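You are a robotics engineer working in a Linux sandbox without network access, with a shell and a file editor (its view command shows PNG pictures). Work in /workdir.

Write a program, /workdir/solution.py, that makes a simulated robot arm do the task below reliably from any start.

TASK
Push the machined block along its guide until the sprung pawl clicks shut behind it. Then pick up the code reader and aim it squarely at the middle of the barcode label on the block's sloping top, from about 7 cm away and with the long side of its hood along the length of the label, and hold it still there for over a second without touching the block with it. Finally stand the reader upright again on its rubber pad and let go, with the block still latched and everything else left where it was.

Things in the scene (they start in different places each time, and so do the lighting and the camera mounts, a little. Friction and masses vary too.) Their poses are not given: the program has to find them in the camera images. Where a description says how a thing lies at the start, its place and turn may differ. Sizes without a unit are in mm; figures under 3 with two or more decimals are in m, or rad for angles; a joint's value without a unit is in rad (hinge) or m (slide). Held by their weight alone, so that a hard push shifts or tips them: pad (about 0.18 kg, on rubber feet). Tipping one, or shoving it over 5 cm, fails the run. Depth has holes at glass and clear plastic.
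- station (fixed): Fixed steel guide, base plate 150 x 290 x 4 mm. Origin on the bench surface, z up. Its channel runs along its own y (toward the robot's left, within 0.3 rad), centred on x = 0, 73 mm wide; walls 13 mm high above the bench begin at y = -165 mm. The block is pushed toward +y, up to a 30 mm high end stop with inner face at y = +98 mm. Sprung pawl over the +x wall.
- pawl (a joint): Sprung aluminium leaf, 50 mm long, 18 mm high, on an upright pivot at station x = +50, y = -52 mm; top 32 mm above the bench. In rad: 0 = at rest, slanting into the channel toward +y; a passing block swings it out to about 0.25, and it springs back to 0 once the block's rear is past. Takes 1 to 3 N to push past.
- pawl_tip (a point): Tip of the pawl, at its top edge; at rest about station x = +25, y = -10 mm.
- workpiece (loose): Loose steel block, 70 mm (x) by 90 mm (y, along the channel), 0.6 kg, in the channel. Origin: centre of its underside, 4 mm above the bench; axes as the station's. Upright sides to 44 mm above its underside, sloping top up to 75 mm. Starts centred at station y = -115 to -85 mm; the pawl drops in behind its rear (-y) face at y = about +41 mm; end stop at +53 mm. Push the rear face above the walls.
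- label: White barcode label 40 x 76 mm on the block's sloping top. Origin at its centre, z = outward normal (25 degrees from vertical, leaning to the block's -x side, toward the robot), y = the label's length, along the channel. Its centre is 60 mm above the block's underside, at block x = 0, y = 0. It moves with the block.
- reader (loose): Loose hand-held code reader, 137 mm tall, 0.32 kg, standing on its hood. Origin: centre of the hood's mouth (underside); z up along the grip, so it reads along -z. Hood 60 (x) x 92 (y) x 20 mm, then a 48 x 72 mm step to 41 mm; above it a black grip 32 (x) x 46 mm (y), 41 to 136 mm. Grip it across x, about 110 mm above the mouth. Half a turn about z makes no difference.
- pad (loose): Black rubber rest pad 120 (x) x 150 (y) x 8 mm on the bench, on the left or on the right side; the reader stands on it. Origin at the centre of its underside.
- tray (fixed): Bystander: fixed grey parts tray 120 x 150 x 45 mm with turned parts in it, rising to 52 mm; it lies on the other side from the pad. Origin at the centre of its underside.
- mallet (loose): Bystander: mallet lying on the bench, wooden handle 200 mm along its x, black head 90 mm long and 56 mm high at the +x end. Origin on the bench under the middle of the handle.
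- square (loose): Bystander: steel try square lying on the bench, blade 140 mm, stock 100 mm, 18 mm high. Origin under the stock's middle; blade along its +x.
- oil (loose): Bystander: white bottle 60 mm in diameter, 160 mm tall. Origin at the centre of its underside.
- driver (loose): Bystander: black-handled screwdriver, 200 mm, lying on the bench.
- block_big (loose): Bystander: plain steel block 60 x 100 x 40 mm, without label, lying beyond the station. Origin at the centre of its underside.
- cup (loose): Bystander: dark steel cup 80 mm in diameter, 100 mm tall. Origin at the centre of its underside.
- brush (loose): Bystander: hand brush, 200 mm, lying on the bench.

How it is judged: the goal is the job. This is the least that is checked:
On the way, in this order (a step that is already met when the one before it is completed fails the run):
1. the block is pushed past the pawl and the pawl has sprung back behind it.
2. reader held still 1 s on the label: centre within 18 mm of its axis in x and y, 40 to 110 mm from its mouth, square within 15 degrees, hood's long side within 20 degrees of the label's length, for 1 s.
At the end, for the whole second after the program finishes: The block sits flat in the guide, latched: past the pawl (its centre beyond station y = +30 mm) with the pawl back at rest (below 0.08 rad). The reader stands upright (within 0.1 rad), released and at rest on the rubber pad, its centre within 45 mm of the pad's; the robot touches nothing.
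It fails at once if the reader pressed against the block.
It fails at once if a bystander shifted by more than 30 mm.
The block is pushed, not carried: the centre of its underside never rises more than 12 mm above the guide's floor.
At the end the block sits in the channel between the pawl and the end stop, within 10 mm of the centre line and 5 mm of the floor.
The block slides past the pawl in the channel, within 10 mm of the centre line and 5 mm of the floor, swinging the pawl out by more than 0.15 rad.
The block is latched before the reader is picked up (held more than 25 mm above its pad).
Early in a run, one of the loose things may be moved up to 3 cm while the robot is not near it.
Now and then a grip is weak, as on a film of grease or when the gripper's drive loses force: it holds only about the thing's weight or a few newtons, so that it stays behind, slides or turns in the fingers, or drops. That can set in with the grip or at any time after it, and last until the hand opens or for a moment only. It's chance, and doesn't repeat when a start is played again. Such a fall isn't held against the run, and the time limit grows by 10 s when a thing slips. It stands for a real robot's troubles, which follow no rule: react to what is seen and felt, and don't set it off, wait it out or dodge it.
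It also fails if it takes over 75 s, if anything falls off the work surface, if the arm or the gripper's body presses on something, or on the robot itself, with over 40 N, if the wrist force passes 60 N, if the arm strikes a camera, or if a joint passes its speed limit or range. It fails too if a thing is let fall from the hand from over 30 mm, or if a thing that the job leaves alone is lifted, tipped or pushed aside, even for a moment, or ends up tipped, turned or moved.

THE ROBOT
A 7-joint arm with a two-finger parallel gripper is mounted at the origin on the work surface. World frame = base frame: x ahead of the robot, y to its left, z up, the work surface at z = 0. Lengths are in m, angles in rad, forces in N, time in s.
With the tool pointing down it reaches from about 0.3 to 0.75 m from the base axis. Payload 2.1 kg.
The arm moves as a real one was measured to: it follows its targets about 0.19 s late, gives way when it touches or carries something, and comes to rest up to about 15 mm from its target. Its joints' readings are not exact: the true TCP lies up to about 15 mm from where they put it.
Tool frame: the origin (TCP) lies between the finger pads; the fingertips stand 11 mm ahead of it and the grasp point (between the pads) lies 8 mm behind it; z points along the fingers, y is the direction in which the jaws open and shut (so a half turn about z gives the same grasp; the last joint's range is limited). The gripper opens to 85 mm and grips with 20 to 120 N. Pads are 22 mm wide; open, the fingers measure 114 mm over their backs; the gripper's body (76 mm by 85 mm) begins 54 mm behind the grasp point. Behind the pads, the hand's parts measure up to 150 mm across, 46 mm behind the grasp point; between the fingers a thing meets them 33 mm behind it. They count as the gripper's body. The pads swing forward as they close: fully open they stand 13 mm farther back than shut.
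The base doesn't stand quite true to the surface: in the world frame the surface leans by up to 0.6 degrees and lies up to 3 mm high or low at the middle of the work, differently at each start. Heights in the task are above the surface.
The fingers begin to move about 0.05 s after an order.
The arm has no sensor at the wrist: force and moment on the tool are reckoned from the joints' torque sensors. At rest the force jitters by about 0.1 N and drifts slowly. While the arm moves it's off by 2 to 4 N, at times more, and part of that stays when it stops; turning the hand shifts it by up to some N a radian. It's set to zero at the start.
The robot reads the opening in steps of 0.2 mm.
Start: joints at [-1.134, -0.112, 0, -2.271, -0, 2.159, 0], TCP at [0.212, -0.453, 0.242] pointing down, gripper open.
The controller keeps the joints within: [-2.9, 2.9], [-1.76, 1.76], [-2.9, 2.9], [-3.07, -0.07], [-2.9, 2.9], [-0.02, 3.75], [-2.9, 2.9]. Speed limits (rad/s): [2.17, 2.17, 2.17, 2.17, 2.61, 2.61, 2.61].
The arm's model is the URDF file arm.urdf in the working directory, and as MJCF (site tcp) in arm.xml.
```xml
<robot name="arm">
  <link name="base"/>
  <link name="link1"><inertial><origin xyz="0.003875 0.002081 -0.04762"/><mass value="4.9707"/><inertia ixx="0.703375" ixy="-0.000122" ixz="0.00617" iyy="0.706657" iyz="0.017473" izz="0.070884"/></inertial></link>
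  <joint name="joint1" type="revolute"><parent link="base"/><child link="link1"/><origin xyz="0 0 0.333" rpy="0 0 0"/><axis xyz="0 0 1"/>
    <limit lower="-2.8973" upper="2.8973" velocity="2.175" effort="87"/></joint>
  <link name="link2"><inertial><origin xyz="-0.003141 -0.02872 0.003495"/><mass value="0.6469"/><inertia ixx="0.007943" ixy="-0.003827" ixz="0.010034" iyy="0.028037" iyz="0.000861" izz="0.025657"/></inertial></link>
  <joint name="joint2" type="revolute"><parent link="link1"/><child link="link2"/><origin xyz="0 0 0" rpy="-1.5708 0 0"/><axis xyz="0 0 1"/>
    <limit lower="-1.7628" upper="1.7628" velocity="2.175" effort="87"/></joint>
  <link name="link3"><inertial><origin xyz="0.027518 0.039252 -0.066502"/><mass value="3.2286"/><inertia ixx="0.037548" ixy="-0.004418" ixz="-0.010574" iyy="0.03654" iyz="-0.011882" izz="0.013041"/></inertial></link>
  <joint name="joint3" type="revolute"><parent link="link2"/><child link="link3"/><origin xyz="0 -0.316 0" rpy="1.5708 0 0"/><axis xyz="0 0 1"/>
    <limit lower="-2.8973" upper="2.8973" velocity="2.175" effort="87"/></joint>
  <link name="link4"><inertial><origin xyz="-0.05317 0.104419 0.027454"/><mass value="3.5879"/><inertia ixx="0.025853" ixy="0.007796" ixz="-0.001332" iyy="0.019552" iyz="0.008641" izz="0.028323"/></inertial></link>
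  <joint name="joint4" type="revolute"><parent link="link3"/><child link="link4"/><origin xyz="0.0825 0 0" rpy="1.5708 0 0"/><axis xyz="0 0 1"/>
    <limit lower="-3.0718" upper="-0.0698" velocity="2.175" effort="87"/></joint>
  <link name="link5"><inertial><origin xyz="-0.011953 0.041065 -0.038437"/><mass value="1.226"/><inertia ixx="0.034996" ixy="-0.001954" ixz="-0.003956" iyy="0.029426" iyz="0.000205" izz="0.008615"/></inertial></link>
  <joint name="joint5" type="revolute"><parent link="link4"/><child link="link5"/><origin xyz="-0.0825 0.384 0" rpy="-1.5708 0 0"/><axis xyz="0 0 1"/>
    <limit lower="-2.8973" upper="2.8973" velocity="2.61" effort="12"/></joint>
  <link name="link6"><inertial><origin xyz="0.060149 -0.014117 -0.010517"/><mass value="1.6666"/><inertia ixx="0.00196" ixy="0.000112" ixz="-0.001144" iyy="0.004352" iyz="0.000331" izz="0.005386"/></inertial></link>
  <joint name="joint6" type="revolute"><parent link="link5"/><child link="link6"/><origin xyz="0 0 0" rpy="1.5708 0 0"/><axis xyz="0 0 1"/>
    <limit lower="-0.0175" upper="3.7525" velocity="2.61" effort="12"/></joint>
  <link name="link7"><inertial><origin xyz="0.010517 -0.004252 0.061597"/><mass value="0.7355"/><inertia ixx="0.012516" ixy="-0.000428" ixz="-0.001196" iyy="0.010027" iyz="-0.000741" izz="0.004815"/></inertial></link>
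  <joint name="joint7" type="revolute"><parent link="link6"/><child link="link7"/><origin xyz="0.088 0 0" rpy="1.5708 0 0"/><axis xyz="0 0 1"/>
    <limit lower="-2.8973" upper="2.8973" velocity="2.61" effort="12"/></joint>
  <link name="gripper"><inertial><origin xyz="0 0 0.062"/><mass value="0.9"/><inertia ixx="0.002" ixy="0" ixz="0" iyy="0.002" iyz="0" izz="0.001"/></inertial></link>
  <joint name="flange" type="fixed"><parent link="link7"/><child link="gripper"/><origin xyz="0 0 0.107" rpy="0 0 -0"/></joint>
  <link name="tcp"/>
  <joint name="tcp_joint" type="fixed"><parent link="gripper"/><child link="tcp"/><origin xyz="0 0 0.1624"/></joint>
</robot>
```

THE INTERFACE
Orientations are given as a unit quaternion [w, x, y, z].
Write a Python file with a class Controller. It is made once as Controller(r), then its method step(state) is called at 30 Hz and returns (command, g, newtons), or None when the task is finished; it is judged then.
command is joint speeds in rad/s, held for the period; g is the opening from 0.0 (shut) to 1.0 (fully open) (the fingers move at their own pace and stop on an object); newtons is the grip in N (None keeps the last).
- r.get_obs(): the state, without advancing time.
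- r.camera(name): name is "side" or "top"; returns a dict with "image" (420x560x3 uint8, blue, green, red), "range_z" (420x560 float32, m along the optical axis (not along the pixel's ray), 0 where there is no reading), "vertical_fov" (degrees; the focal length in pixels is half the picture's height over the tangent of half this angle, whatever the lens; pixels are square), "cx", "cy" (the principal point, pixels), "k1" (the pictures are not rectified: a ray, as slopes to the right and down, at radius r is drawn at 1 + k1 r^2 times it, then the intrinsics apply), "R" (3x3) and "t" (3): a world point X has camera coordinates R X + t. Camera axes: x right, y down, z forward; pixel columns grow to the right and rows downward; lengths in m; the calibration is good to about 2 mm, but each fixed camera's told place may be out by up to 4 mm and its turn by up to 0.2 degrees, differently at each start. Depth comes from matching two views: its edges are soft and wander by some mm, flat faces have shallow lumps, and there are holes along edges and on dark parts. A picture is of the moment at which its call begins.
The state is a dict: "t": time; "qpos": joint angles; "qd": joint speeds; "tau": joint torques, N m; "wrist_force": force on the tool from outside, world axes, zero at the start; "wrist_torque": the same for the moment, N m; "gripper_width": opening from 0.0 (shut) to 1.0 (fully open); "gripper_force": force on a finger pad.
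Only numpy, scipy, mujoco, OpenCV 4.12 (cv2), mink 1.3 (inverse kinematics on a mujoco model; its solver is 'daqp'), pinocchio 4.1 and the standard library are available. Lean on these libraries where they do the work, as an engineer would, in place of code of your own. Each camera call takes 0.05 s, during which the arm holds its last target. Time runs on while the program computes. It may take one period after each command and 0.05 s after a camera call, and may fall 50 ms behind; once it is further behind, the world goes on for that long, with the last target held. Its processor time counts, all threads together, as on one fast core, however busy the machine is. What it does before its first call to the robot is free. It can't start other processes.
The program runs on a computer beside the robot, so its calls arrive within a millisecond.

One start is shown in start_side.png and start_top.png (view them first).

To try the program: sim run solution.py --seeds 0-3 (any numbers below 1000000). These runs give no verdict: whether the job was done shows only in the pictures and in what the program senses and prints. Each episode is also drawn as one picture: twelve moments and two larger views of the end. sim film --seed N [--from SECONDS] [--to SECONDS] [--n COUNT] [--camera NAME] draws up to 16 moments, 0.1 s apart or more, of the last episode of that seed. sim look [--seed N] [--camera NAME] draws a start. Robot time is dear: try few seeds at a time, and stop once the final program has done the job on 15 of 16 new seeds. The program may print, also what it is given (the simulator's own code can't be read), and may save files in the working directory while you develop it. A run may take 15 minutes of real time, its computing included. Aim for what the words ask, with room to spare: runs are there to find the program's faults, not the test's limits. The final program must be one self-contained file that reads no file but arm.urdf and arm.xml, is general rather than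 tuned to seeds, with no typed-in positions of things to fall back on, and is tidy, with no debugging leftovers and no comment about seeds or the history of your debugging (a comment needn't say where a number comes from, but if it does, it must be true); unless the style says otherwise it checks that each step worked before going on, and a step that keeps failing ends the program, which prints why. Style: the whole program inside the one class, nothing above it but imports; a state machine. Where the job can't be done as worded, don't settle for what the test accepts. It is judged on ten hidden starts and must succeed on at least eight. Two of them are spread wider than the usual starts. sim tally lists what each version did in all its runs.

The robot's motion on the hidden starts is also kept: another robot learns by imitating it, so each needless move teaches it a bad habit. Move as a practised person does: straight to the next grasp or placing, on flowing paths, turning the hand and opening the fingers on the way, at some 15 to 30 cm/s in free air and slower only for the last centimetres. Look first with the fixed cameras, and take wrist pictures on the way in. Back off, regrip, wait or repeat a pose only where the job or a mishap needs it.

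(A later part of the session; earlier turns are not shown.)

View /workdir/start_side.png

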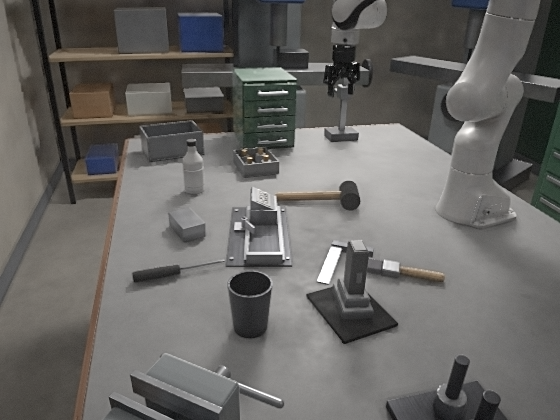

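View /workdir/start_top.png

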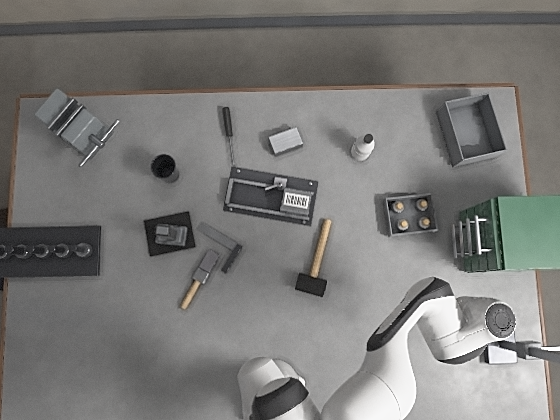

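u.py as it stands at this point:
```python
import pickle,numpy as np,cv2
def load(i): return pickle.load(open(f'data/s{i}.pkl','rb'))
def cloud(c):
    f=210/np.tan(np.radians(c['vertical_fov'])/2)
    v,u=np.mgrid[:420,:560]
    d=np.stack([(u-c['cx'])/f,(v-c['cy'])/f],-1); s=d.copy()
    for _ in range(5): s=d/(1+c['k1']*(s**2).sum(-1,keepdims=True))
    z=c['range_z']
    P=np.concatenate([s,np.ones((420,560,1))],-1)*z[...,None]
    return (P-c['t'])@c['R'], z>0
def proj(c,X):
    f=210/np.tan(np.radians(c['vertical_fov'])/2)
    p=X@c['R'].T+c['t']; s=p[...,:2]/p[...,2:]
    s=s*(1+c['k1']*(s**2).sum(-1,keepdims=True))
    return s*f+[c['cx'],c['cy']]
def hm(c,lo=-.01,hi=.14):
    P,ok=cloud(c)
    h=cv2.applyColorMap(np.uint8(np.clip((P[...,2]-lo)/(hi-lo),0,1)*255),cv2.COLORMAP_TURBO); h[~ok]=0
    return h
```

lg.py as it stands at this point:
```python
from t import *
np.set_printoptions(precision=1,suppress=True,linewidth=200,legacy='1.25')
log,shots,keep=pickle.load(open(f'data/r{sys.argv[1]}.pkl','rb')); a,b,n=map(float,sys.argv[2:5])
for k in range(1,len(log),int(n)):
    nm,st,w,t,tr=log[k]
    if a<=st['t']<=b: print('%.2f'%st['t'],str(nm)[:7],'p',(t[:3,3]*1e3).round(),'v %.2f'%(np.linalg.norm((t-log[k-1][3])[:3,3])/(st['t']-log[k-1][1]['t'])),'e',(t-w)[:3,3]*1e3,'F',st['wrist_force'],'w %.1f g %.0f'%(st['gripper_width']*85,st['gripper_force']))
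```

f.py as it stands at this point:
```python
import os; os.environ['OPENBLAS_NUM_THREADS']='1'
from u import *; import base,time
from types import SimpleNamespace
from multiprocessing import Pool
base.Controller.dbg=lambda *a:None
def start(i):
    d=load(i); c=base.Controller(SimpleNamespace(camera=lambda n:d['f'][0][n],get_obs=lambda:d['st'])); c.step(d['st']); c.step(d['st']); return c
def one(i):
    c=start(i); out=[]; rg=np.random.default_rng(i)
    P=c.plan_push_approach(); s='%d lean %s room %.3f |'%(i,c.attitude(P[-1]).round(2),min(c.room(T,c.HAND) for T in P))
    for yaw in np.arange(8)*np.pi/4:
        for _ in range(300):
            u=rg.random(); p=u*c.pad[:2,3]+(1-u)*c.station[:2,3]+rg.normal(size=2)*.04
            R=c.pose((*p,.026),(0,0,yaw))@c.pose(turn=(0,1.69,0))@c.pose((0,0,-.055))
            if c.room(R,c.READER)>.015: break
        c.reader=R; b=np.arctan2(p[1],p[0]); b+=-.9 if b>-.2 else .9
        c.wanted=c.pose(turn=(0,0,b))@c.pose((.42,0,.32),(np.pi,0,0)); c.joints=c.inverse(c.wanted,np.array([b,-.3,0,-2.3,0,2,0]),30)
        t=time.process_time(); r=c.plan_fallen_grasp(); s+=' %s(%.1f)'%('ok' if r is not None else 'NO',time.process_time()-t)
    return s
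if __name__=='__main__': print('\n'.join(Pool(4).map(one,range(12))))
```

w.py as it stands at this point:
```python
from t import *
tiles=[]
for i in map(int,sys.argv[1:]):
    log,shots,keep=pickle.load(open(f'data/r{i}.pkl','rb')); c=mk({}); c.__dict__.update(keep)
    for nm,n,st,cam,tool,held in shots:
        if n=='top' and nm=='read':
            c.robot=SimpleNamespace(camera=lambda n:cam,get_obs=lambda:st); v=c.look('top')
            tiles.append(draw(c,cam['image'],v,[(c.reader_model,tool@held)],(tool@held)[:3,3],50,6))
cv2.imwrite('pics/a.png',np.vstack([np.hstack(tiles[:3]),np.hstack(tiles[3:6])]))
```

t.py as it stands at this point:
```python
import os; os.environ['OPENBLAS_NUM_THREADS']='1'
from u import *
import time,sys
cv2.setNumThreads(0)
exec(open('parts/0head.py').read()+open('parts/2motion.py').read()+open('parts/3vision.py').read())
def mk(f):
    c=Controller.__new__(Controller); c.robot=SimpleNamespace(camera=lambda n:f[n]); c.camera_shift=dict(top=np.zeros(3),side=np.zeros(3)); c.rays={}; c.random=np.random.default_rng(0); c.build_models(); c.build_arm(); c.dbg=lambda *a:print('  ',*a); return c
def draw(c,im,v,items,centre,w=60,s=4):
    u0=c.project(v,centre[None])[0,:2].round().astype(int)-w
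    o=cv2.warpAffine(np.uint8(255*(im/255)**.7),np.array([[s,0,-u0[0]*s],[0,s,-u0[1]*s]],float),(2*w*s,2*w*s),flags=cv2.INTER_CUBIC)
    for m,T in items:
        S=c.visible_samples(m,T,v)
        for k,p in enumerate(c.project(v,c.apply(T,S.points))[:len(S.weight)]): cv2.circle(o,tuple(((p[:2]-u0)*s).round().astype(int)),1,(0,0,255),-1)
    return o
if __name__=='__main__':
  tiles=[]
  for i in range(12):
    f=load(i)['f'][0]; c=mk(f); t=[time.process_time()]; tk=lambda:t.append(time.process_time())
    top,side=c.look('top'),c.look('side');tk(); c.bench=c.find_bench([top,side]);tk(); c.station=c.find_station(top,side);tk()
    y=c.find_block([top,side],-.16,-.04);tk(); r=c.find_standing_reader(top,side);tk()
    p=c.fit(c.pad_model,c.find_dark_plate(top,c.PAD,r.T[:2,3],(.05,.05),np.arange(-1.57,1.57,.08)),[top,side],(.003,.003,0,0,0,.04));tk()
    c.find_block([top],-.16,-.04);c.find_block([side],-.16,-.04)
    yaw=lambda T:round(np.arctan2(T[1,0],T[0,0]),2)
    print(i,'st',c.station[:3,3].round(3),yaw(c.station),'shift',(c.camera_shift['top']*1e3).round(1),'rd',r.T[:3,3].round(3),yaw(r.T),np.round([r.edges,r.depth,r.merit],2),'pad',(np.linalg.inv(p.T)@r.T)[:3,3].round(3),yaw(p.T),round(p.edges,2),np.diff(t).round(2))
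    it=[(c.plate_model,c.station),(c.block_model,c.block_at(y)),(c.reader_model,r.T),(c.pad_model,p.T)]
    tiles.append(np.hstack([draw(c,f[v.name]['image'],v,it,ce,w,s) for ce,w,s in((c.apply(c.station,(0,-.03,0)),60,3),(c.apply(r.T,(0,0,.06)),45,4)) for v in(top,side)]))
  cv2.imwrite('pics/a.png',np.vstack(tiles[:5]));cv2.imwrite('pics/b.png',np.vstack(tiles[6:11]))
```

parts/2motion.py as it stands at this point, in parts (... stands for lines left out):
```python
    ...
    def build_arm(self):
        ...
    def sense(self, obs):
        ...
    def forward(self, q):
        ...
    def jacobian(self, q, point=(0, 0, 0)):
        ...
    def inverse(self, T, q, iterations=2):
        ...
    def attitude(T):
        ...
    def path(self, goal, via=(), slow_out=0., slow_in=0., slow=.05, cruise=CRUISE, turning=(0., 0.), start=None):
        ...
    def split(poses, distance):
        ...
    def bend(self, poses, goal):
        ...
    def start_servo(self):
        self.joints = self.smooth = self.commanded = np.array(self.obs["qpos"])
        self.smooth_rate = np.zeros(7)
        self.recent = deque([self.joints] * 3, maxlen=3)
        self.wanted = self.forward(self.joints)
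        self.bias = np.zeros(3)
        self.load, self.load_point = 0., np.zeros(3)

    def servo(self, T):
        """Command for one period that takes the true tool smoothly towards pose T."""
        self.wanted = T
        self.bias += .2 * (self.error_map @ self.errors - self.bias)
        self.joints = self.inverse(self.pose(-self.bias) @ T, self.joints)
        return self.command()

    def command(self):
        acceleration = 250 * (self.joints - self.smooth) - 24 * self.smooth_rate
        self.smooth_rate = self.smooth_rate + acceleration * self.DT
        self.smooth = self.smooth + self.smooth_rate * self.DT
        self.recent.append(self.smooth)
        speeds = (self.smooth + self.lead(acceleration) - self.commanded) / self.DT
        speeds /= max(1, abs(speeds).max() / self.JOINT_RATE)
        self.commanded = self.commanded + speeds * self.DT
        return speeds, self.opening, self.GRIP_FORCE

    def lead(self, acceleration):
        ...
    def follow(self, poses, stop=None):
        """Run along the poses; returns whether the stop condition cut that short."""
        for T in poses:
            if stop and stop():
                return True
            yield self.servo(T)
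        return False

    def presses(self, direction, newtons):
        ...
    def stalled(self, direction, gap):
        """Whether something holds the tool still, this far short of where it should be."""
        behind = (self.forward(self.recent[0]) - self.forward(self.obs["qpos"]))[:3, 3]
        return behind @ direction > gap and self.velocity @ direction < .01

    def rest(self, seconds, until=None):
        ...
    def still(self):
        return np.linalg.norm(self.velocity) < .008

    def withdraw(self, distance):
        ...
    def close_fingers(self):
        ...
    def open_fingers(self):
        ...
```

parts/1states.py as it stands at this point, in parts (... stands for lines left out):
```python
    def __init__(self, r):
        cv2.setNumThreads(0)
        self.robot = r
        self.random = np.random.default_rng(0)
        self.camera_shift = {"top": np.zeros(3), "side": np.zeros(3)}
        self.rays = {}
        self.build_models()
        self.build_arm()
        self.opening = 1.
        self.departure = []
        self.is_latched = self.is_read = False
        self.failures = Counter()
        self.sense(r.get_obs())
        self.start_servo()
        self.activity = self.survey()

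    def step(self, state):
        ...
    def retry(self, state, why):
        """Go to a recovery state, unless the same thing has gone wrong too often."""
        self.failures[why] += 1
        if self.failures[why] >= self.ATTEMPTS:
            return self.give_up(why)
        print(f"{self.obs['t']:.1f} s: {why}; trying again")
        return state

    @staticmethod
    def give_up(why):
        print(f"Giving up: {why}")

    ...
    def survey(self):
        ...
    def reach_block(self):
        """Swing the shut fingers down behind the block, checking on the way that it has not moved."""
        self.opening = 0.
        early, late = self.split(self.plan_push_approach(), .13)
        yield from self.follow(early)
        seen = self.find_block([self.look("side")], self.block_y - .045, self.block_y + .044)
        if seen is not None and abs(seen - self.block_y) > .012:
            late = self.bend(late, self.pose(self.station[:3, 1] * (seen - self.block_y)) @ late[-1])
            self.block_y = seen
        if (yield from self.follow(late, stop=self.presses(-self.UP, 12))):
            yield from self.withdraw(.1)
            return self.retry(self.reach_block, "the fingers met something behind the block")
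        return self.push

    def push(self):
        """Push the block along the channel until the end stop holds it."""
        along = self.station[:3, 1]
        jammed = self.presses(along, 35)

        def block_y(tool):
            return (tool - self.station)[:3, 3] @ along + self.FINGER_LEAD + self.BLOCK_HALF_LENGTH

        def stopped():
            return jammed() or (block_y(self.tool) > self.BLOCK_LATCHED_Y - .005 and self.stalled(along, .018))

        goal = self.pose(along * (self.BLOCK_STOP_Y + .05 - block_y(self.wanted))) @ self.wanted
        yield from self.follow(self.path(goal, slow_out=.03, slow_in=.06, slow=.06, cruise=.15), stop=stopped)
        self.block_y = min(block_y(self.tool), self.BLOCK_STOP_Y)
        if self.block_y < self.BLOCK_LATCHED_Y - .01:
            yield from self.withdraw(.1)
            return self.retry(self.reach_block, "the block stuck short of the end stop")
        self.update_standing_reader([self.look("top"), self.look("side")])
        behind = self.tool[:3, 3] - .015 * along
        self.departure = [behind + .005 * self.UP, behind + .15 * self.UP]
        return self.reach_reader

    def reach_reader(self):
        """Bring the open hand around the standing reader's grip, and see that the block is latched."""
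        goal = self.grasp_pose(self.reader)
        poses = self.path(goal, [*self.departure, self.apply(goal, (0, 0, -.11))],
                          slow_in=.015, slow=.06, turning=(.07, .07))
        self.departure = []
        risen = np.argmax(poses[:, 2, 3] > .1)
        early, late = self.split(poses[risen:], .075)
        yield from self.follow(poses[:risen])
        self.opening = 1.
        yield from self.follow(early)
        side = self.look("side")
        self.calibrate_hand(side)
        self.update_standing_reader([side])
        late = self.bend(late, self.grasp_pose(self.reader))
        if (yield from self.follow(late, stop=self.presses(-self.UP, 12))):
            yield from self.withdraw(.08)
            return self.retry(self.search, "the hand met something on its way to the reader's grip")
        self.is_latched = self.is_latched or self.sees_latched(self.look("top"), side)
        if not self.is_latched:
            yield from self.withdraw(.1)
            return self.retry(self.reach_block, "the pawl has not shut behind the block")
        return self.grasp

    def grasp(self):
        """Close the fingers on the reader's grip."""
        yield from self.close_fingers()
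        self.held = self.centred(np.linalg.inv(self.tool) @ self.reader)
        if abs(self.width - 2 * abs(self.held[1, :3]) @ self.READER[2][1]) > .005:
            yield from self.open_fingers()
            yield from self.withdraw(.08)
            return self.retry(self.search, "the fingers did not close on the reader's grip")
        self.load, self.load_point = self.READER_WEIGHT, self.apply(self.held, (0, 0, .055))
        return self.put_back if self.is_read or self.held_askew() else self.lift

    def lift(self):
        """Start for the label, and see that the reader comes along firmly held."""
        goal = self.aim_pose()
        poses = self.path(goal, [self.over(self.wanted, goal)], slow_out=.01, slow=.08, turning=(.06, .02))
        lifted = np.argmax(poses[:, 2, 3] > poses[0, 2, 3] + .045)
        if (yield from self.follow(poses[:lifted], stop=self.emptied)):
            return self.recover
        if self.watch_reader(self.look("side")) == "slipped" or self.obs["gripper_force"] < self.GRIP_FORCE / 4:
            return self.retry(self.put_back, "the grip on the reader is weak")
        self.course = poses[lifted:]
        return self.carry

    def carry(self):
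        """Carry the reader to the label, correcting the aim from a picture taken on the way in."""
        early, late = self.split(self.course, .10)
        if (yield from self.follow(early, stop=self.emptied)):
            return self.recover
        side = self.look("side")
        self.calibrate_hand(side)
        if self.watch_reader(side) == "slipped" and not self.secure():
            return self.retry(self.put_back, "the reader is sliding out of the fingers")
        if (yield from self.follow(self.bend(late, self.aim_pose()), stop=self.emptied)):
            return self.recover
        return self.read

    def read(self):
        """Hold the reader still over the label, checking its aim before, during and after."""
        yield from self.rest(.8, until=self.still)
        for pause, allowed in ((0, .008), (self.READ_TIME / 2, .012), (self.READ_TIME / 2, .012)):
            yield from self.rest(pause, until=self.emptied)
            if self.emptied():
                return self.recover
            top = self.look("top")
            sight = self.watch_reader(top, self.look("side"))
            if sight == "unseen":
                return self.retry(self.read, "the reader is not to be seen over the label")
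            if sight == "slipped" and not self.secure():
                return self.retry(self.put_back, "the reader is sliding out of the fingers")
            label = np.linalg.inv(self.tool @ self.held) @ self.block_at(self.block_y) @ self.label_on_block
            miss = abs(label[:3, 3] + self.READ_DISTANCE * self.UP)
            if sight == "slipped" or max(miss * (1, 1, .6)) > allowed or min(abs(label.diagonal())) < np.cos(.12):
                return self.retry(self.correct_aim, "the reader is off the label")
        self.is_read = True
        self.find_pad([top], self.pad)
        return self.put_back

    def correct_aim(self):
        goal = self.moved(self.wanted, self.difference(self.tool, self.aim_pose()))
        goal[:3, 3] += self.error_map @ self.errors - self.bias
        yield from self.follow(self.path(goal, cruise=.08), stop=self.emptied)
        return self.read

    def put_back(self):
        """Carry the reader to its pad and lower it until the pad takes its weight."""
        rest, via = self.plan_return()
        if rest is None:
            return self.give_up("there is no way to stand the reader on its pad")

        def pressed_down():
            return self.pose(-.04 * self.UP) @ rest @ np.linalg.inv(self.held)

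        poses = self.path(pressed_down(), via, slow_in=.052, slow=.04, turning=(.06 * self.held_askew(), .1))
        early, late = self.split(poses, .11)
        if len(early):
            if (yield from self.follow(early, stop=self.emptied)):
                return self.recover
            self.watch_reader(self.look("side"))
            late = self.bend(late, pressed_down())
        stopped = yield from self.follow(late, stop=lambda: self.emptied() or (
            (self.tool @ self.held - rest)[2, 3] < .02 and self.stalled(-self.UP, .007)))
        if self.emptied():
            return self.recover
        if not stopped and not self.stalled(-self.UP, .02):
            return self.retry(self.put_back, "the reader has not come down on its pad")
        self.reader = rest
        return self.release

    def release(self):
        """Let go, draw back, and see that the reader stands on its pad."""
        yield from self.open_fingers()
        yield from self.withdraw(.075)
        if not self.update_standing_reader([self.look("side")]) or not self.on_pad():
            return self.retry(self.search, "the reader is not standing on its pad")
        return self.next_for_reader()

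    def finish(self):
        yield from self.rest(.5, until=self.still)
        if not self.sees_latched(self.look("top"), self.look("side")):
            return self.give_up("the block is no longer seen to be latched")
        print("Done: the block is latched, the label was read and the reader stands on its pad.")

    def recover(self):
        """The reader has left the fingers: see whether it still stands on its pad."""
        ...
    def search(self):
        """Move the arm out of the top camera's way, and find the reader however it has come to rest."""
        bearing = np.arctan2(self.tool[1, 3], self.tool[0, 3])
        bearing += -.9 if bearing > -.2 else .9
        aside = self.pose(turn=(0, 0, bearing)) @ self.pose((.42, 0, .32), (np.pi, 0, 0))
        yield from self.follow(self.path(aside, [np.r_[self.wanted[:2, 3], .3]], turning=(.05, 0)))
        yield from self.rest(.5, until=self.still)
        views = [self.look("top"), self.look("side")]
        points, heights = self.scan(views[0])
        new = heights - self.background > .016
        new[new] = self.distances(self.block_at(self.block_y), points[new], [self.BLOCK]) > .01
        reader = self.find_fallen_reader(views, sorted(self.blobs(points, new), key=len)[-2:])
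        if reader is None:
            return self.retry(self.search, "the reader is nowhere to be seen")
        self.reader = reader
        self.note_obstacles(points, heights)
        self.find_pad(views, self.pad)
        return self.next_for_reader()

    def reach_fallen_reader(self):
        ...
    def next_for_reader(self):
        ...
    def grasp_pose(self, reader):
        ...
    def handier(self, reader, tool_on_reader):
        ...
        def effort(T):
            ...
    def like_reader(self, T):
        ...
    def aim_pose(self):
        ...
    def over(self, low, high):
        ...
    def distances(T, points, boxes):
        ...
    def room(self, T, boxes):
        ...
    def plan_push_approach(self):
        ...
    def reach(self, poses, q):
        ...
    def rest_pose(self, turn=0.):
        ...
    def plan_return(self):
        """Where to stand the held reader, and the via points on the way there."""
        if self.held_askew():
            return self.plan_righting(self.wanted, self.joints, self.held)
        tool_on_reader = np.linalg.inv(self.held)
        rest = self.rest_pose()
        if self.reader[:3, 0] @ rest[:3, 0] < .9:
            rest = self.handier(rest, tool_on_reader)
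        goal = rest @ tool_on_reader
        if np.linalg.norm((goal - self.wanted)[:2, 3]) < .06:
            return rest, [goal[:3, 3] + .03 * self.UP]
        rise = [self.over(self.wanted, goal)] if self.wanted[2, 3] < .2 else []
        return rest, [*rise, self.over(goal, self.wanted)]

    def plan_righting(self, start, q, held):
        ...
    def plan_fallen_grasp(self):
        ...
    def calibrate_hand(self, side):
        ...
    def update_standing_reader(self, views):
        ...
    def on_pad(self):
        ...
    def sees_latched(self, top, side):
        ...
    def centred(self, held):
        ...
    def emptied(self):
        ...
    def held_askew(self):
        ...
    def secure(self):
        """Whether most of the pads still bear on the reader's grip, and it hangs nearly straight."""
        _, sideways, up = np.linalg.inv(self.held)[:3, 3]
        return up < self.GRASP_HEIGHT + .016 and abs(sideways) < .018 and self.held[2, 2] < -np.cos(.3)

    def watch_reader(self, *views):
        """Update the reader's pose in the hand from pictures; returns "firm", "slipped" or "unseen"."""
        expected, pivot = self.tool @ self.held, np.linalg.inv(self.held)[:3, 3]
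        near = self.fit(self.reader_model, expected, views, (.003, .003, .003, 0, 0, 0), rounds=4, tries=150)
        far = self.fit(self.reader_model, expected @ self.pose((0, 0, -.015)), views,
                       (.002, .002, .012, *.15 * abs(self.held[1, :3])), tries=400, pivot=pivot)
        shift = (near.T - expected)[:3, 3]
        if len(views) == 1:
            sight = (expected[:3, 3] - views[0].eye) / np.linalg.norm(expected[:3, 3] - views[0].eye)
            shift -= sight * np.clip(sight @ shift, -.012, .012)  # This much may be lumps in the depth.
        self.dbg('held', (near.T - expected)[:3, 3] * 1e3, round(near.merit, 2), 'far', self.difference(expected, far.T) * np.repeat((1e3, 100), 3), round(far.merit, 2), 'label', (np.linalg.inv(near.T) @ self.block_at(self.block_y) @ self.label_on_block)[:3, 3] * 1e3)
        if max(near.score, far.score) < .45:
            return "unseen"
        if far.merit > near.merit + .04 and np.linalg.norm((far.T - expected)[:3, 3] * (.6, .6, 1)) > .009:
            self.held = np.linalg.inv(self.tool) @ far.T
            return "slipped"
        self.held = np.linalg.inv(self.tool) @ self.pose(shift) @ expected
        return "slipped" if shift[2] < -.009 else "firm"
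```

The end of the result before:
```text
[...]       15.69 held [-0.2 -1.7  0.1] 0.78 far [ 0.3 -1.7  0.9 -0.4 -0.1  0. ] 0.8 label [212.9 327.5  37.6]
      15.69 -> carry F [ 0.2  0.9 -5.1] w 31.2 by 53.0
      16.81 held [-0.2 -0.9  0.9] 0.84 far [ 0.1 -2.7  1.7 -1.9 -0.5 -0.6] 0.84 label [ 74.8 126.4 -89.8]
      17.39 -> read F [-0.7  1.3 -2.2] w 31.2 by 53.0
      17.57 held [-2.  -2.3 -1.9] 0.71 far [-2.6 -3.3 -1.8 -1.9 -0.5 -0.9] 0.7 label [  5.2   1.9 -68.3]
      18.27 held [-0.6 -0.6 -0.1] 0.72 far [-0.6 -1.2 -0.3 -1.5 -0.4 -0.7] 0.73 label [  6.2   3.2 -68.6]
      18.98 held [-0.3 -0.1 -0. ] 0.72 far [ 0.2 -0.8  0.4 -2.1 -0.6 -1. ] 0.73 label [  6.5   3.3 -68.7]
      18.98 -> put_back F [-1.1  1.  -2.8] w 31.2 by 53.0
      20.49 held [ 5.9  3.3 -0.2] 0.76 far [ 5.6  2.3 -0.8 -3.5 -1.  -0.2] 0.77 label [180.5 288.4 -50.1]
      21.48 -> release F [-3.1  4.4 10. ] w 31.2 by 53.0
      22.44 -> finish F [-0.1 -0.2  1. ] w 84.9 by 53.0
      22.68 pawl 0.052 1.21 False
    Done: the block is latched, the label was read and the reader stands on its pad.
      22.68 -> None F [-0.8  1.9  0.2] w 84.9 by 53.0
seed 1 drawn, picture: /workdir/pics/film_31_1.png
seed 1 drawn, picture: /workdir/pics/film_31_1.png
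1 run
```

```bash
cd /workdir; sim film --seed 2 --from 10.5 --to 25.5 --n 16 --camera side; sim tally
```

View /workdir/pics/film_30_2.png

```text
picture: /workdir/pics/part_0_2.png
version 1, grab.py: 2 runs, on seeds 0-1; peak wrist force 0 N, highest fall 0 mm, largest shift of a thing to be left alone 0 mm
version 2, grab.py: 10 runs, on seeds 2-11; peak wrist force 0 N, highest fall 0 mm, largest shift of a thing to be left alone 0 mm
version 3, probe.py: 3 runs, on seeds 1-3; peak wrist force 2 N, highest fall 0 mm, largest shift of a thing to be left alone 0 mm
version 4, dev.py: 3 runs, on seeds 0-2; peak wrist force 10 N, highest fall 0 mm, largest shift of a thing to be left alone 0 mm
version 5, dev.py: 4 runs, on seeds 3-6; peak wrist force 18 N, highest fall 0 mm, largest shift of a thing to be left alone 0 mm
version 6, dev.py: 6 runs, on seeds 7-12; peak wrist force 15 N, highest fall 0 mm, largest shift of a thing to be left alone 0 mm
version 7, dev.py: 1 runs, on seeds 0; peak wrist force 11 N, highest fall 0 mm, largest shift of a thing to be left alone 0 mm
version 8, dev.py: 1 runs, on seeds 2; peak wrist force 14 N, highest fall 86 mm, largest shift of a thing to be left alone 36 mm
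version 9, dev.py: 1 runs, on seeds 1; peak wrist force 12 N, highest fall 6 mm, largest shift of a thing to be left alone 0 mm
The program as it stands hasn't run.
```

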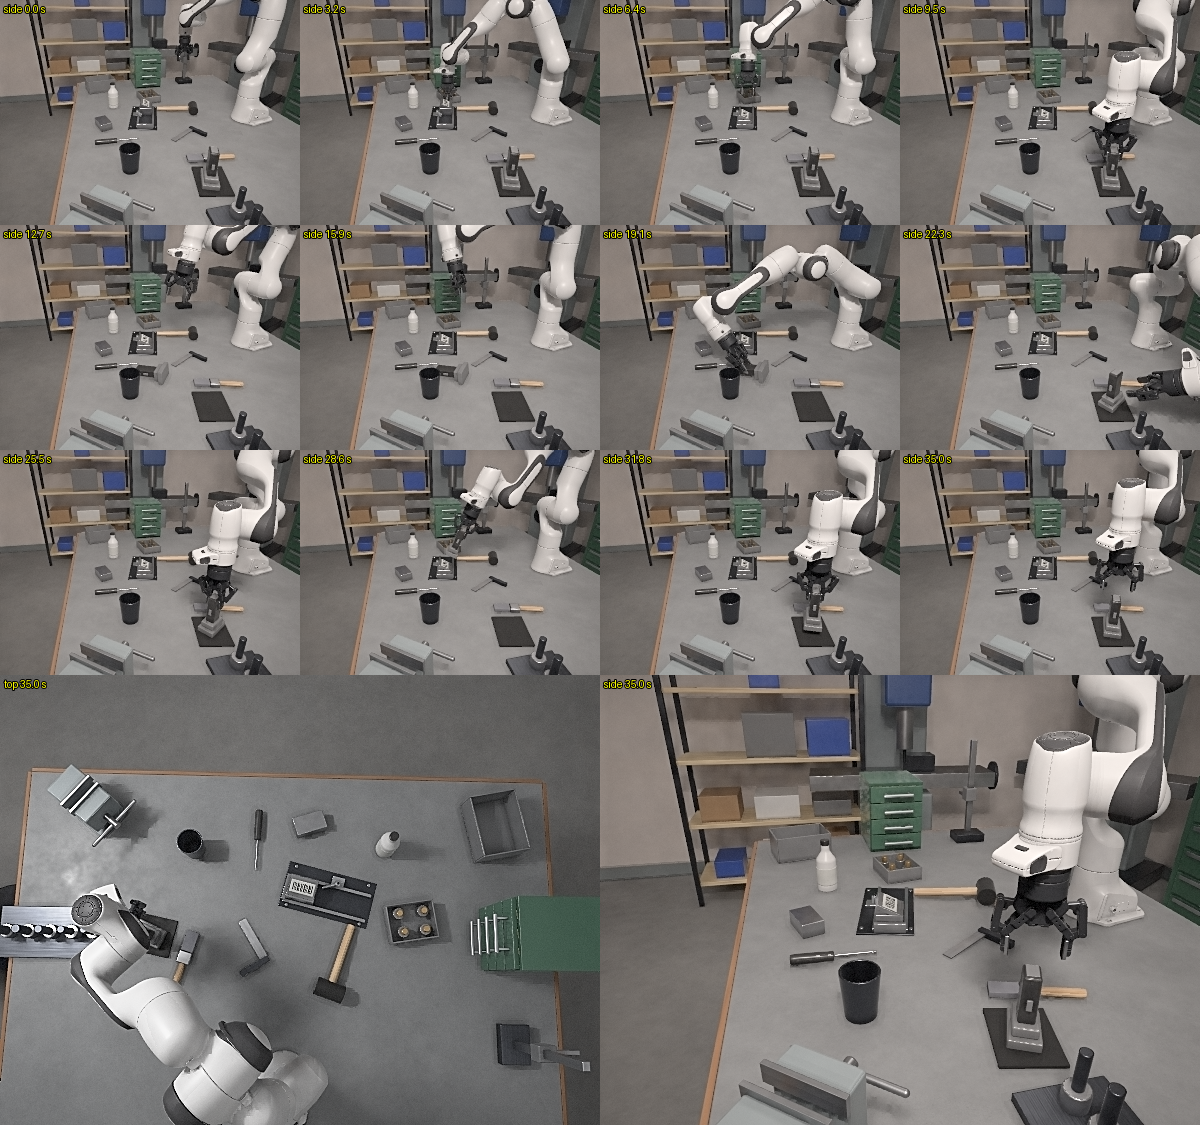

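```bash
cd /workdir; cat > w.py <<'E'
from u import *
log,shots,keep=pickle.load(open('data/r2.pkl','rb'))
T=[(st['t'],c['image']) for nm,n,st,c,_,_ in shots if n=='top']; print([round(t,1) for t,_ in T])
im=[cv2.putText(cv2.resize(T[k][1][100:320,90:390],None,fx=2.5,fy=2.5),'%.1f'%T[k][0],(10,30),0,1,(0,255,255),2) for k in(0,2,3,-1)]
cv2.imwrite('pics/a.png',np.vstack([np.hstack(im[:2]),np.hstack(im[2:])]))
E
python w.py; python lg.py 0 9.9 12.4 3
```

View /workdir/pics/a.png

```text
[0.0, 5.4, 9.0, 14.0, 28.1, 28.8, 29.5, 33.5]
9.96 lift p [ 504. -320.  113.] v 0.00 e [ 0.5  0.4 -1.7] F [ 3.  -3.   2.6] w 31.2 g 76
10.06 lift p [ 504. -320.  113.] v 0.01 e [ 0.6  0.3 -3.2] F [ 3.  -1.3  0. ] w 34.1 g 0
10.16 lift p [ 505. -320.  115.] v 0.02 e [ 1.2 -0.1 -6.7] F [ 3.  -0.5 -0.1] w 34.1 g 0
10.26 lift p [ 505. -321.  119.] v 0.05 e [  1.7  -0.4 -11.6] F [ 1.5 -2.6 -2.1] w 34.1 g 0
10.36 lift p [ 505. -321.  126.] v 0.09 e [  2.   -1.2 -17.9] F [ 1.3 -2.6 -0.7] w 34.1 g 0
10.46 put_bac p [ 506. -321.  138.] v 0.13 e [  1.9  -2.8 -18.8] F [ 2.7 -0.  -4.2] w 34.1 g 0
10.61 release p [ 506. -320.  162.] v 0.16 e [ 2.1 -1.4  5.3] F [ 3.2 -1.3  1.9] w 34.1 g 0
10.71 release p [ 505. -319.  166.] v 0.02 e [ 1.7 -0.3  9.2] F [ 1.9 -1.6  1.2] w 34.1 g 0
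10.81 release p [ 504. -318.  161.] v 0.05 e [0.4 0.6 4.7] F [ 1.9 -1.3  0.6] w 34.1 g 0
10.91 release p [ 503. -317.  158.] v 0.01 e [-0.4  1.   1.9] F [ 1.7 -0.2  4.8] w 34.1 g 3
11.01 release p [ 503. -317.  159.] v 0.00 e [-0.3  1.   2.1] F [ 1.2 -0.2 -0.2] w 35.5 g 0
11.11 release p [ 503. -317.  158.] v 0.01 e [-0.4  1.1  1.5] F [ 0.8 -1.7 -1.6] w 49.7 g 0
11.21 release p [ 503. -317.  157.] v 0.00 e [-0.6  1.2  0.9] F [ 0.8 -1.5 -1.9] w 64.3 g 0
11.31 release p [ 503. -317.  157.] v 0.00 e [-0.6  1.2 -1.3] F [-0.1 -1.7 -2. ] w 78.0 g 0
11.41 release p [ 503. -317.  157.] v 0.00 e [ -0.6   1.2 -10. ] F [-0.1 -1.8 -2.2] w 84.9 g 0
11.51 release p [ 503. -317.  159.] v 0.04 e [ -0.2   0.8 -27. ] F [ 0.9 -0.7 -3.5] w 84.9 g 0
11.61 release p [ 504. -318.  169.] v 0.14 e [  0.3   0.5 -39.6] F [ 0.5 -0.7 -3. ] w 84.9 g 0
11.71 release p [ 505. -318.  190.] v 0.23 e [  1.    0.  -35.4] F [ 3.9 -1.3 -2.9] w 84.9 g 0
11.81 release p [ 505. -318.  212.] v 0.21 e [  1.5  -0.3 -19.3] F [ 1.5 -1.5 -1.1] w 84.9 g 0
11.91 reach_r p [ 505. -318.  226.] v 0.10 e [ 1.4 -0.2 -6. ] F [ 3.4 -0.5 -0.2] w 84.9 g 0
12.06 reach_r p [ 504. -318.  229.] v 0.01 e [ 0.5 -0.   1.1] F [ 2.1 -1.5 -3.1] w 84.9 g 0
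12.16 reach_r p [ 504. -317.  228.] v 0.02 e [-0.3 -0.5 12.2] F [ 2.2 -1.3 -0.9] w 84.9 g 0
12.26 reach_r p [ 504. -317.  222.] v 0.09 e [-0.9 -1.2 27.8] F [-0.5  0.1  1.1] w 84.9 g 0
```

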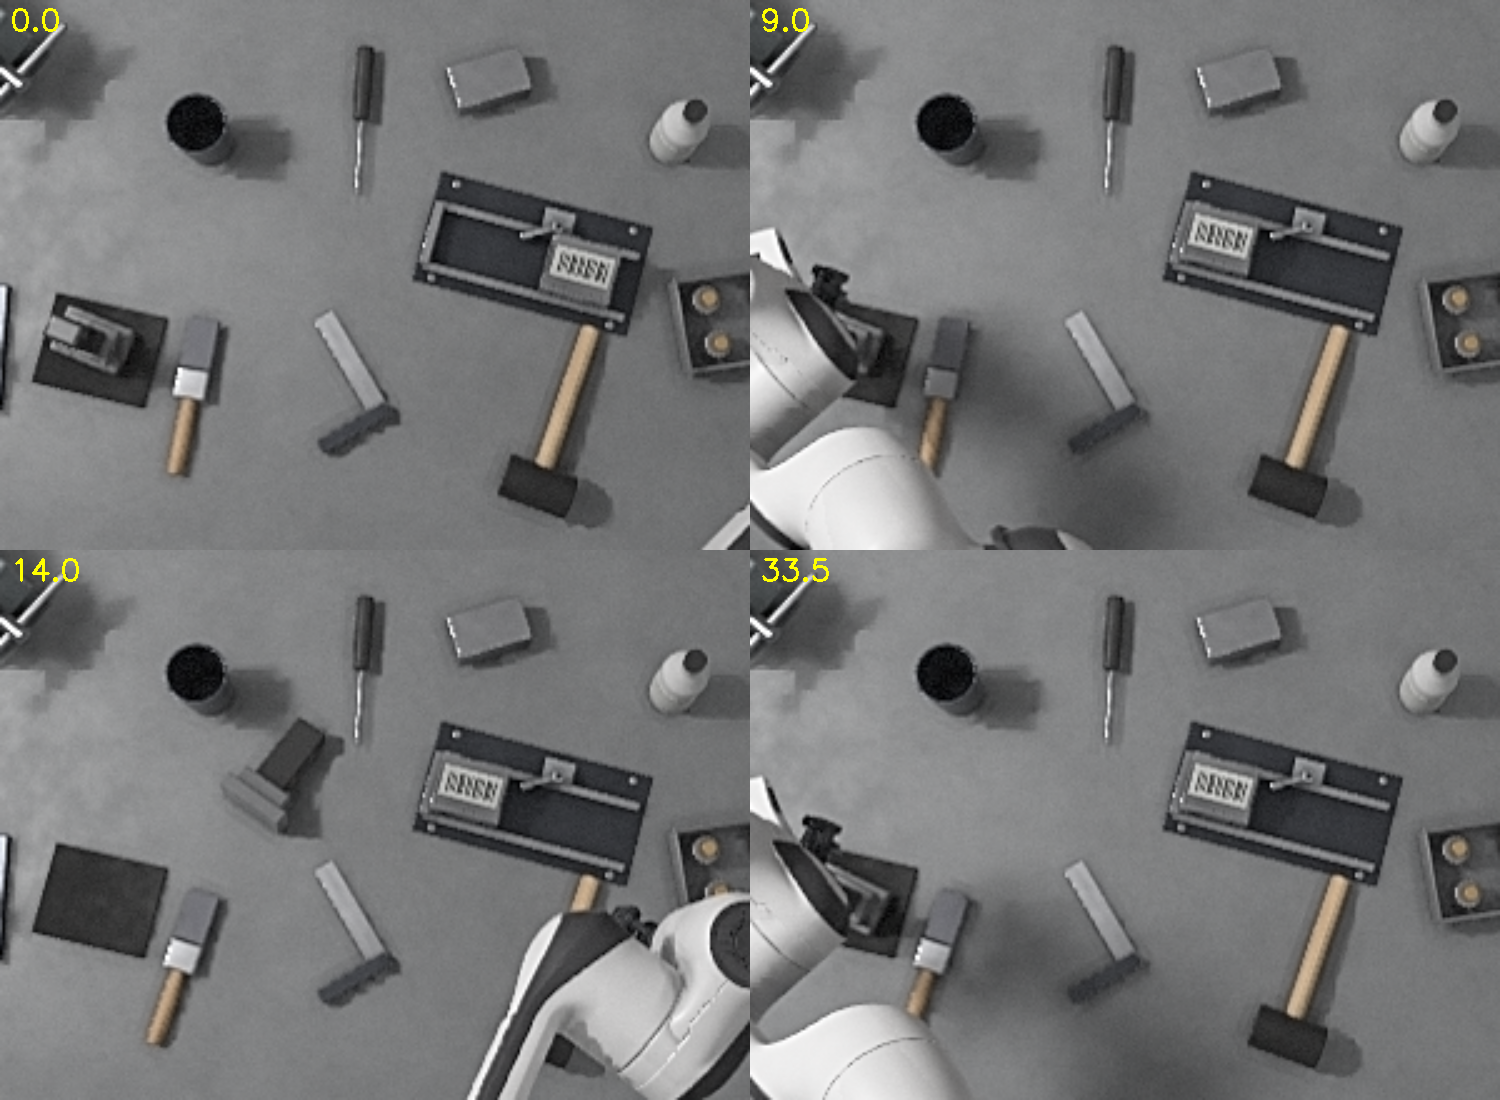

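```bash
cd /workdir; python - <<'E'
def rep(s,a,b):
    assert s.count(a)==1,(s.count(a),a); return s.replace(a,b)
s=open('parts/2motion.py').read()
s=rep(s,'''        """Whether something holds the tool still, this far short of where it should be."""
        behind = (self.forward(self.recent[0]) - self.forward(self.obs["qpos"]))[:3, 3]
        return behind @ direction > gap and self.velocity @ direction < .01
''','''        """Whether something has been holding the tool still, this far short of where it should be."""
        behind = (self.forward(self.recent[0]) - self.forward(self.obs["qpos"]))[:3, 3]
        return behind @ direction > gap and all(abs(v @ direction) < .014 for v in self.velocities)
''')
s=rep(s,"return np.linalg.norm(self.velocity) < .008","return all(np.linalg.norm(v) < .012 for v in self.velocities)")
s=rep(s,"        self.recent.append(self.smooth)\n","        self.recent.append(self.smooth)\n        self.velocities.append(self.velocity)\n")
s=rep(s,"        self.wanted = self.forward(self.joints)\n","        self.velocities = deque(maxlen=2)\n        self.wanted = self.forward(self.joints)\n")
s=rep(s,'''    def command(self):
''','''    def command(self):
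        """Joint speeds that lead the arm along a smoothed course to the joints' targets."""
''')
open('parts/2motion.py','w').write(s)

s=open('parts/1states.py').read()
s=rep(s,'''        if self.failures[why] >= self.ATTEMPTS:
            return self.give_up(why)
        print(f"{self.obs['t']:.1f} s: {why}; trying again")
        return state

    @staticmethod
    def give_up(why):
        print(f"Giving up: {why}")
''','''        if self.given_up or self.failures[why] >= self.ATTEMPTS:
            return self.give_up(why)
        print(f"{self.obs['t']:.1f} s: {why}; trying again")
        return state

    def give_up(self, why):
        """End the program, after one try at putting the reader down if it is in the hand."""
        print(f"Giving up: {why}")
        holding = self.load and not self.given_up
        self.given_up = True
        return self.put_back if holding else None
''')
s=rep(s,"self.is_latched = self.is_read = False","self.is_latched = self.is_read = self.given_up = False")
s=rep(s,"abs(seen - self.block_y) > .012","seen < self.block_y - .01")
s=rep(s,'''            yield from self.withdraw(.1)
            return self.retry(self.reach_block, "the fingers met''','''            yield from self.withdraw(.03)
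            self.block_y -= .02
            return self.retry(self.reach_block, "the fingers met''')
s=rep(s,'''        self.update_standing_reader([self.look("top"), self.look("side")])
''','''        views = [self.look("top"), self.look("side")]
        self.update_standing_reader(views)
        self.find_pad(views, self.pad)
''')
s=rep(s,'''        poses = self.path(goal, [*self.departure, self.apply(goal, (0, 0, -.11))],
                          slow_in=.015, slow=.06, turning=(.07, .07))
''','''        offset = self.difference(self.wanted, goal)
        in_line = np.linalg.norm(offset[:2]) < .02 and np.linalg.norm(offset[3:]) < .3
        via = [] if in_line else [*self.departure, self.apply(goal, (0, 0, -.11))]
        poses = self.path(goal, via, slow_in=.015, slow=.06, turning=(.07, .07))
''')
s=rep(s,'''        self.load, self.load_point = self.READER''','''        self.slips = 0
        self.load, self.load_point = self.READER''')
s=rep(s,'''        if self.watch_reader(self.look("side")) == "slipped" or self.obs''','''        self.watch_reader(self.look("side"))
        if self.slips or self.obs''')
s=rep(s,'''        if self.watch_reader(side) == "slipped" and not self.secure():''','''        self.watch_reader(side)
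        if not self.secure():''')
a=s.index('        for pause, allowed in');b=s.index('        self.is_read = True')
s=s[:a]+'''        first = None
        for pause, allowed in ((0, .008), (self.READ_TIME / 2, .012), (self.READ_TIME / 2, .012)):
            yield from self.rest(pause, until=self.emptied)
            if self.emptied():
                return self.recover
            top = self.look("top")
            if not self.watch_reader(top, self.look("side")):
                return self.retry(self.put_back, "the reader is not to be seen over the label")
            first = self.held if first is None else first
            crept = np.linalg.norm((self.held - first)[:3, 3] * (.6, .6, 1)) > .006
            self.slips += crept
            if not self.secure():
                return self.retry(self.put_back, "the reader is sliding out of the fingers")
            label = np.linalg.inv(self.tool @ self.held) @ self.block_at(self.block_y) @ self.label_on_block
            miss = abs(label[:3, 3] + self.READ_DISTANCE * self.UP)
            if crept or max(miss * (1, 1, .6)) > allowed or min(abs(label.diagonal())) < np.cos(.12):
                return self.retry(self.correct_aim, "the reader is off the label")
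'''+s[b:]
s=rep(s,'''        stopped = yield from self.follow(late, stop=lambda: self.emptied() or (
            (self.tool @ self.held - rest)[2, 3] < .02 and self.stalled(-self.UP, .007)))
        if self.emptied():
            return self.recover
        if not stopped and not self.stalled(-self.UP, .02):
''','''        stopped = yield from self.follow(late, stop=lambda: self.emptied() or landed())
        if self.emptied():
            return self.recover
        if not stopped:
''')
s=rep(s,'''        poses = self.path(pressed_down()''','''        def landed():
            low = (self.tool @ self.held - rest)[2, 3] < .012
            return self.stalled(-self.UP, .006 if low else .018)

        poses = self.path(pressed_down()''')
s=rep(s,'''        """Let go, draw back, and see that the reader stands on its pad."""
        yield from self.open_fingers()
        yield from self.withdraw(.075)
        if not self.update_standing_reader([self.look("side")]) or not self.on_pad():
            return self.retry(self.search, "the reader is not standing on its pad")
''','''        """Let go, draw back unless a new grip follows, and see that the reader stands."""
        yield from self.open_fingers()
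        if not (self.is_read or self.given_up or self.held_askew()):
            return self.reach_reader
        yield from self.withdraw(.075)
        if self.given_up:
            return None
        if not self.update_standing_reader([self.look("side")]):
            return self.retry(self.search, "the reader is not standing where it was put")
''')
s=rep(s,'''    def finish(self):
''','''    def finish(self):
        """See that the block is still latched."""
''')
s=rep(s,'''    def correct_aim(self):
''','''    def correct_aim(self):
        """Move by just what the aim is off."""
''')
s=rep(s,'''        rest = self.rest_pose()
        if self.reader''','''        if not self.is_read and np.linalg.norm((self.wanted - self.reader)[:2, 3]) < .04:
            return self.reader, []
        rest = self.rest_pose()
        if self.reader''')
s=rep(s,'''        if np.linalg.norm((goal - self.wanted)[:2, 3]) < .06:
            return rest, [goal[:3, 3] + .03 * self.UP]
''','')
s=rep(s,'''        """Whether most of the pads still bear on the reader's grip, and it hangs nearly straight."""''','''        """Whether the reader has slipped at most once, hangs nearly straight and still fills most of the pads."""''')
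s=rep(s,"        return up < self.GRASP_HEIGHT + .016 and abs(sideways) < .018 and self.held[2, 2] < -np.cos(.3)","        return (self.slips < 2 and self.held[2, 2] < -np.cos(.3)\n                and up < self.GRASP_HEIGHT + .016 and abs(sideways) < .02)")
s=rep(s,'returns "firm", "slipped" or "unseen".','returns whether it was seen.')
s=rep(s,'return "unseen"','return False')
s=rep(s,'''            return "slipped"
        self.held = np.linalg.inv(self.tool) @ self.pose(shift) @ expected
        return "slipped" if shift[2] < -.009 else "firm"
''','''            self.slips += 1
        else:
            self.held = np.linalg.inv(self.tool) @ self.pose(shift) @ expected
            self.slips += shift[2] < -.009
        return True
''')
open('parts/1states.py','w').write(s)
E
cat parts/0head.py parts/1states.py parts/2motion.py parts/3vision.py > base.py
cat > m.py <<'E'
from f import *
np.set_printoptions(precision=0,suppress=True,linewidth=200)
def one(i):
    log,shots,keep=pickle.load(open(f'data/r{i}.pkl','rb')); it=iter(shots); st0=shots[0][2]
    c=base.Controller(SimpleNamespace(camera=lambda n:next(it)[3],get_obs=lambda:st0)); c.step(st0); c.step(st0)
    def V(k):
        c.robot=SimpleNamespace(camera=lambda n:shots[k][3],get_obs=lambda:shots[k][2]); return c.look(shots[k][1])
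    R0,P0,y0=c.reader,c.pad,c.block_y; rg=np.random.default_rng(i)
    b=[(c.find_block([V(2)],y0+d-.045,y0+d+.044) or 9)-y0 for d in(-.03,0,.03)]; out=[]
    for vs in([V(3),V(4)],[V(5)]):
        e=[]
        for mag in(0,.01,.015,.02,.03,.03):
            a=rg.random()*6.28; c.reader=c.pose((mag*np.cos(a),mag*np.sin(a),0))@R0@c.pose(turn=(0,0,mag*5)); ok=c.update_standing_reader(vs); d=c.difference(R0,c.reader); e.append('%d/%d%s'%(np.linalg.norm(d[:3])*1e3,abs(d[5])*57,'' if ok else '!'))
        out.append(' '.join(e))
    ok=c.find_pad([V(3),V(4)],c.pose((.02,.02,0))@P0); p1=np.linalg.norm((c.pad-P0)[:3,3])
    return f"{i} blk {np.array(b)*1e3} | {out[0]} | {out[1]} | pad {ok} {p1*1e3:.0f} {np.linalg.norm((keep['pad']-P0)[:3,3])*1e3:.0f}"
print('\n'.join(Pool(4).map(one,range(13))))
E
python m.py
```

```text
0 blk [-1. -1. -1.] | 0/0 0/0 0/0 0/0 0/0 0/1 | 0/0 1/2 3/0 1/2 1/2 1/2 | pad True 1 3
1 blk [-3. -3. -3.] | 0/0 2/1 1/0 1/1 2/0 2/1 | 0/0 1/1 2/1 1/4 1/1 1/1 | pad True 1 2
2 blk [3. 3. 3.] | 0/0 1/0 1/0 1/0 1/0 1/0 | 0/0 0/0 0/0 0/0 0/0 0/0 | pad True 0 2
3 blk [-5. -5. -5.] | 0/0 9/2 2/0 3/0 3/0 2/0 | 0/0 1/0 1/0 1/0 2/0 1/0 | pad True 0 1
4 blk [-5. -5. -5.] | 0/0 10/2 3/2 4/0 3/0 4/0 | 0/0 7/8 8/6 7/6 8/6 8/6 | pad True 0 2
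5 blk [-2. -2. -2.] | 0/0 0/0 0/0 0/0 0/0 0/0 | 0/0 0/0 0/0 0/0 0/0 0/0 | pad True 0 3
6 blk [-1. -1. -1.] | 0/0 2/1 2/1 2/1 2/1 2/1 | 0/0 0/2 0/4 0/4 0/4 0/3 | pad True 0 4
7 blk [-3. -3. -3.] | 0/0 0/0 0/0 0/0 0/0 0/0 | 0/0 0/0 1/0 0/0 0/0 0/0 | pad True 0 2
8 blk [-1. -1. -1.] | 0/0 1/1 1/1 1/0 1/1 1/1 | 0/0 1/0 1/0 1/1 1/1 1/0 | pad True 1 2
9 blk [-7. -7. -7.] | 0/0 4/0 7/2 7/2 7/1 7/1 | 0/0 7/1 7/1 7/1 7/1 7/1 | pad True 1 4
10 blk [-1. -1. -1.] | 0/0 1/1 0/2 2/5 4/6 0/1 | 2/2 1/0 2/1 0/0 1/1 1/2 | pad True 1 2
11 blk [-2. -2. -2.] | 0/0 1/0 1/0 1/0 1/0 1/0 | 0/0 2/0 2/0 2/0 3/0 3/0 | pad True 0 2
12 blk [-9. -9. -9.] | 0/0 2/0 2/0 2/0 2/0 2/0 | 0/0 7/0 7/0 9/4 7/0 5/1 | pad True 1 1
```

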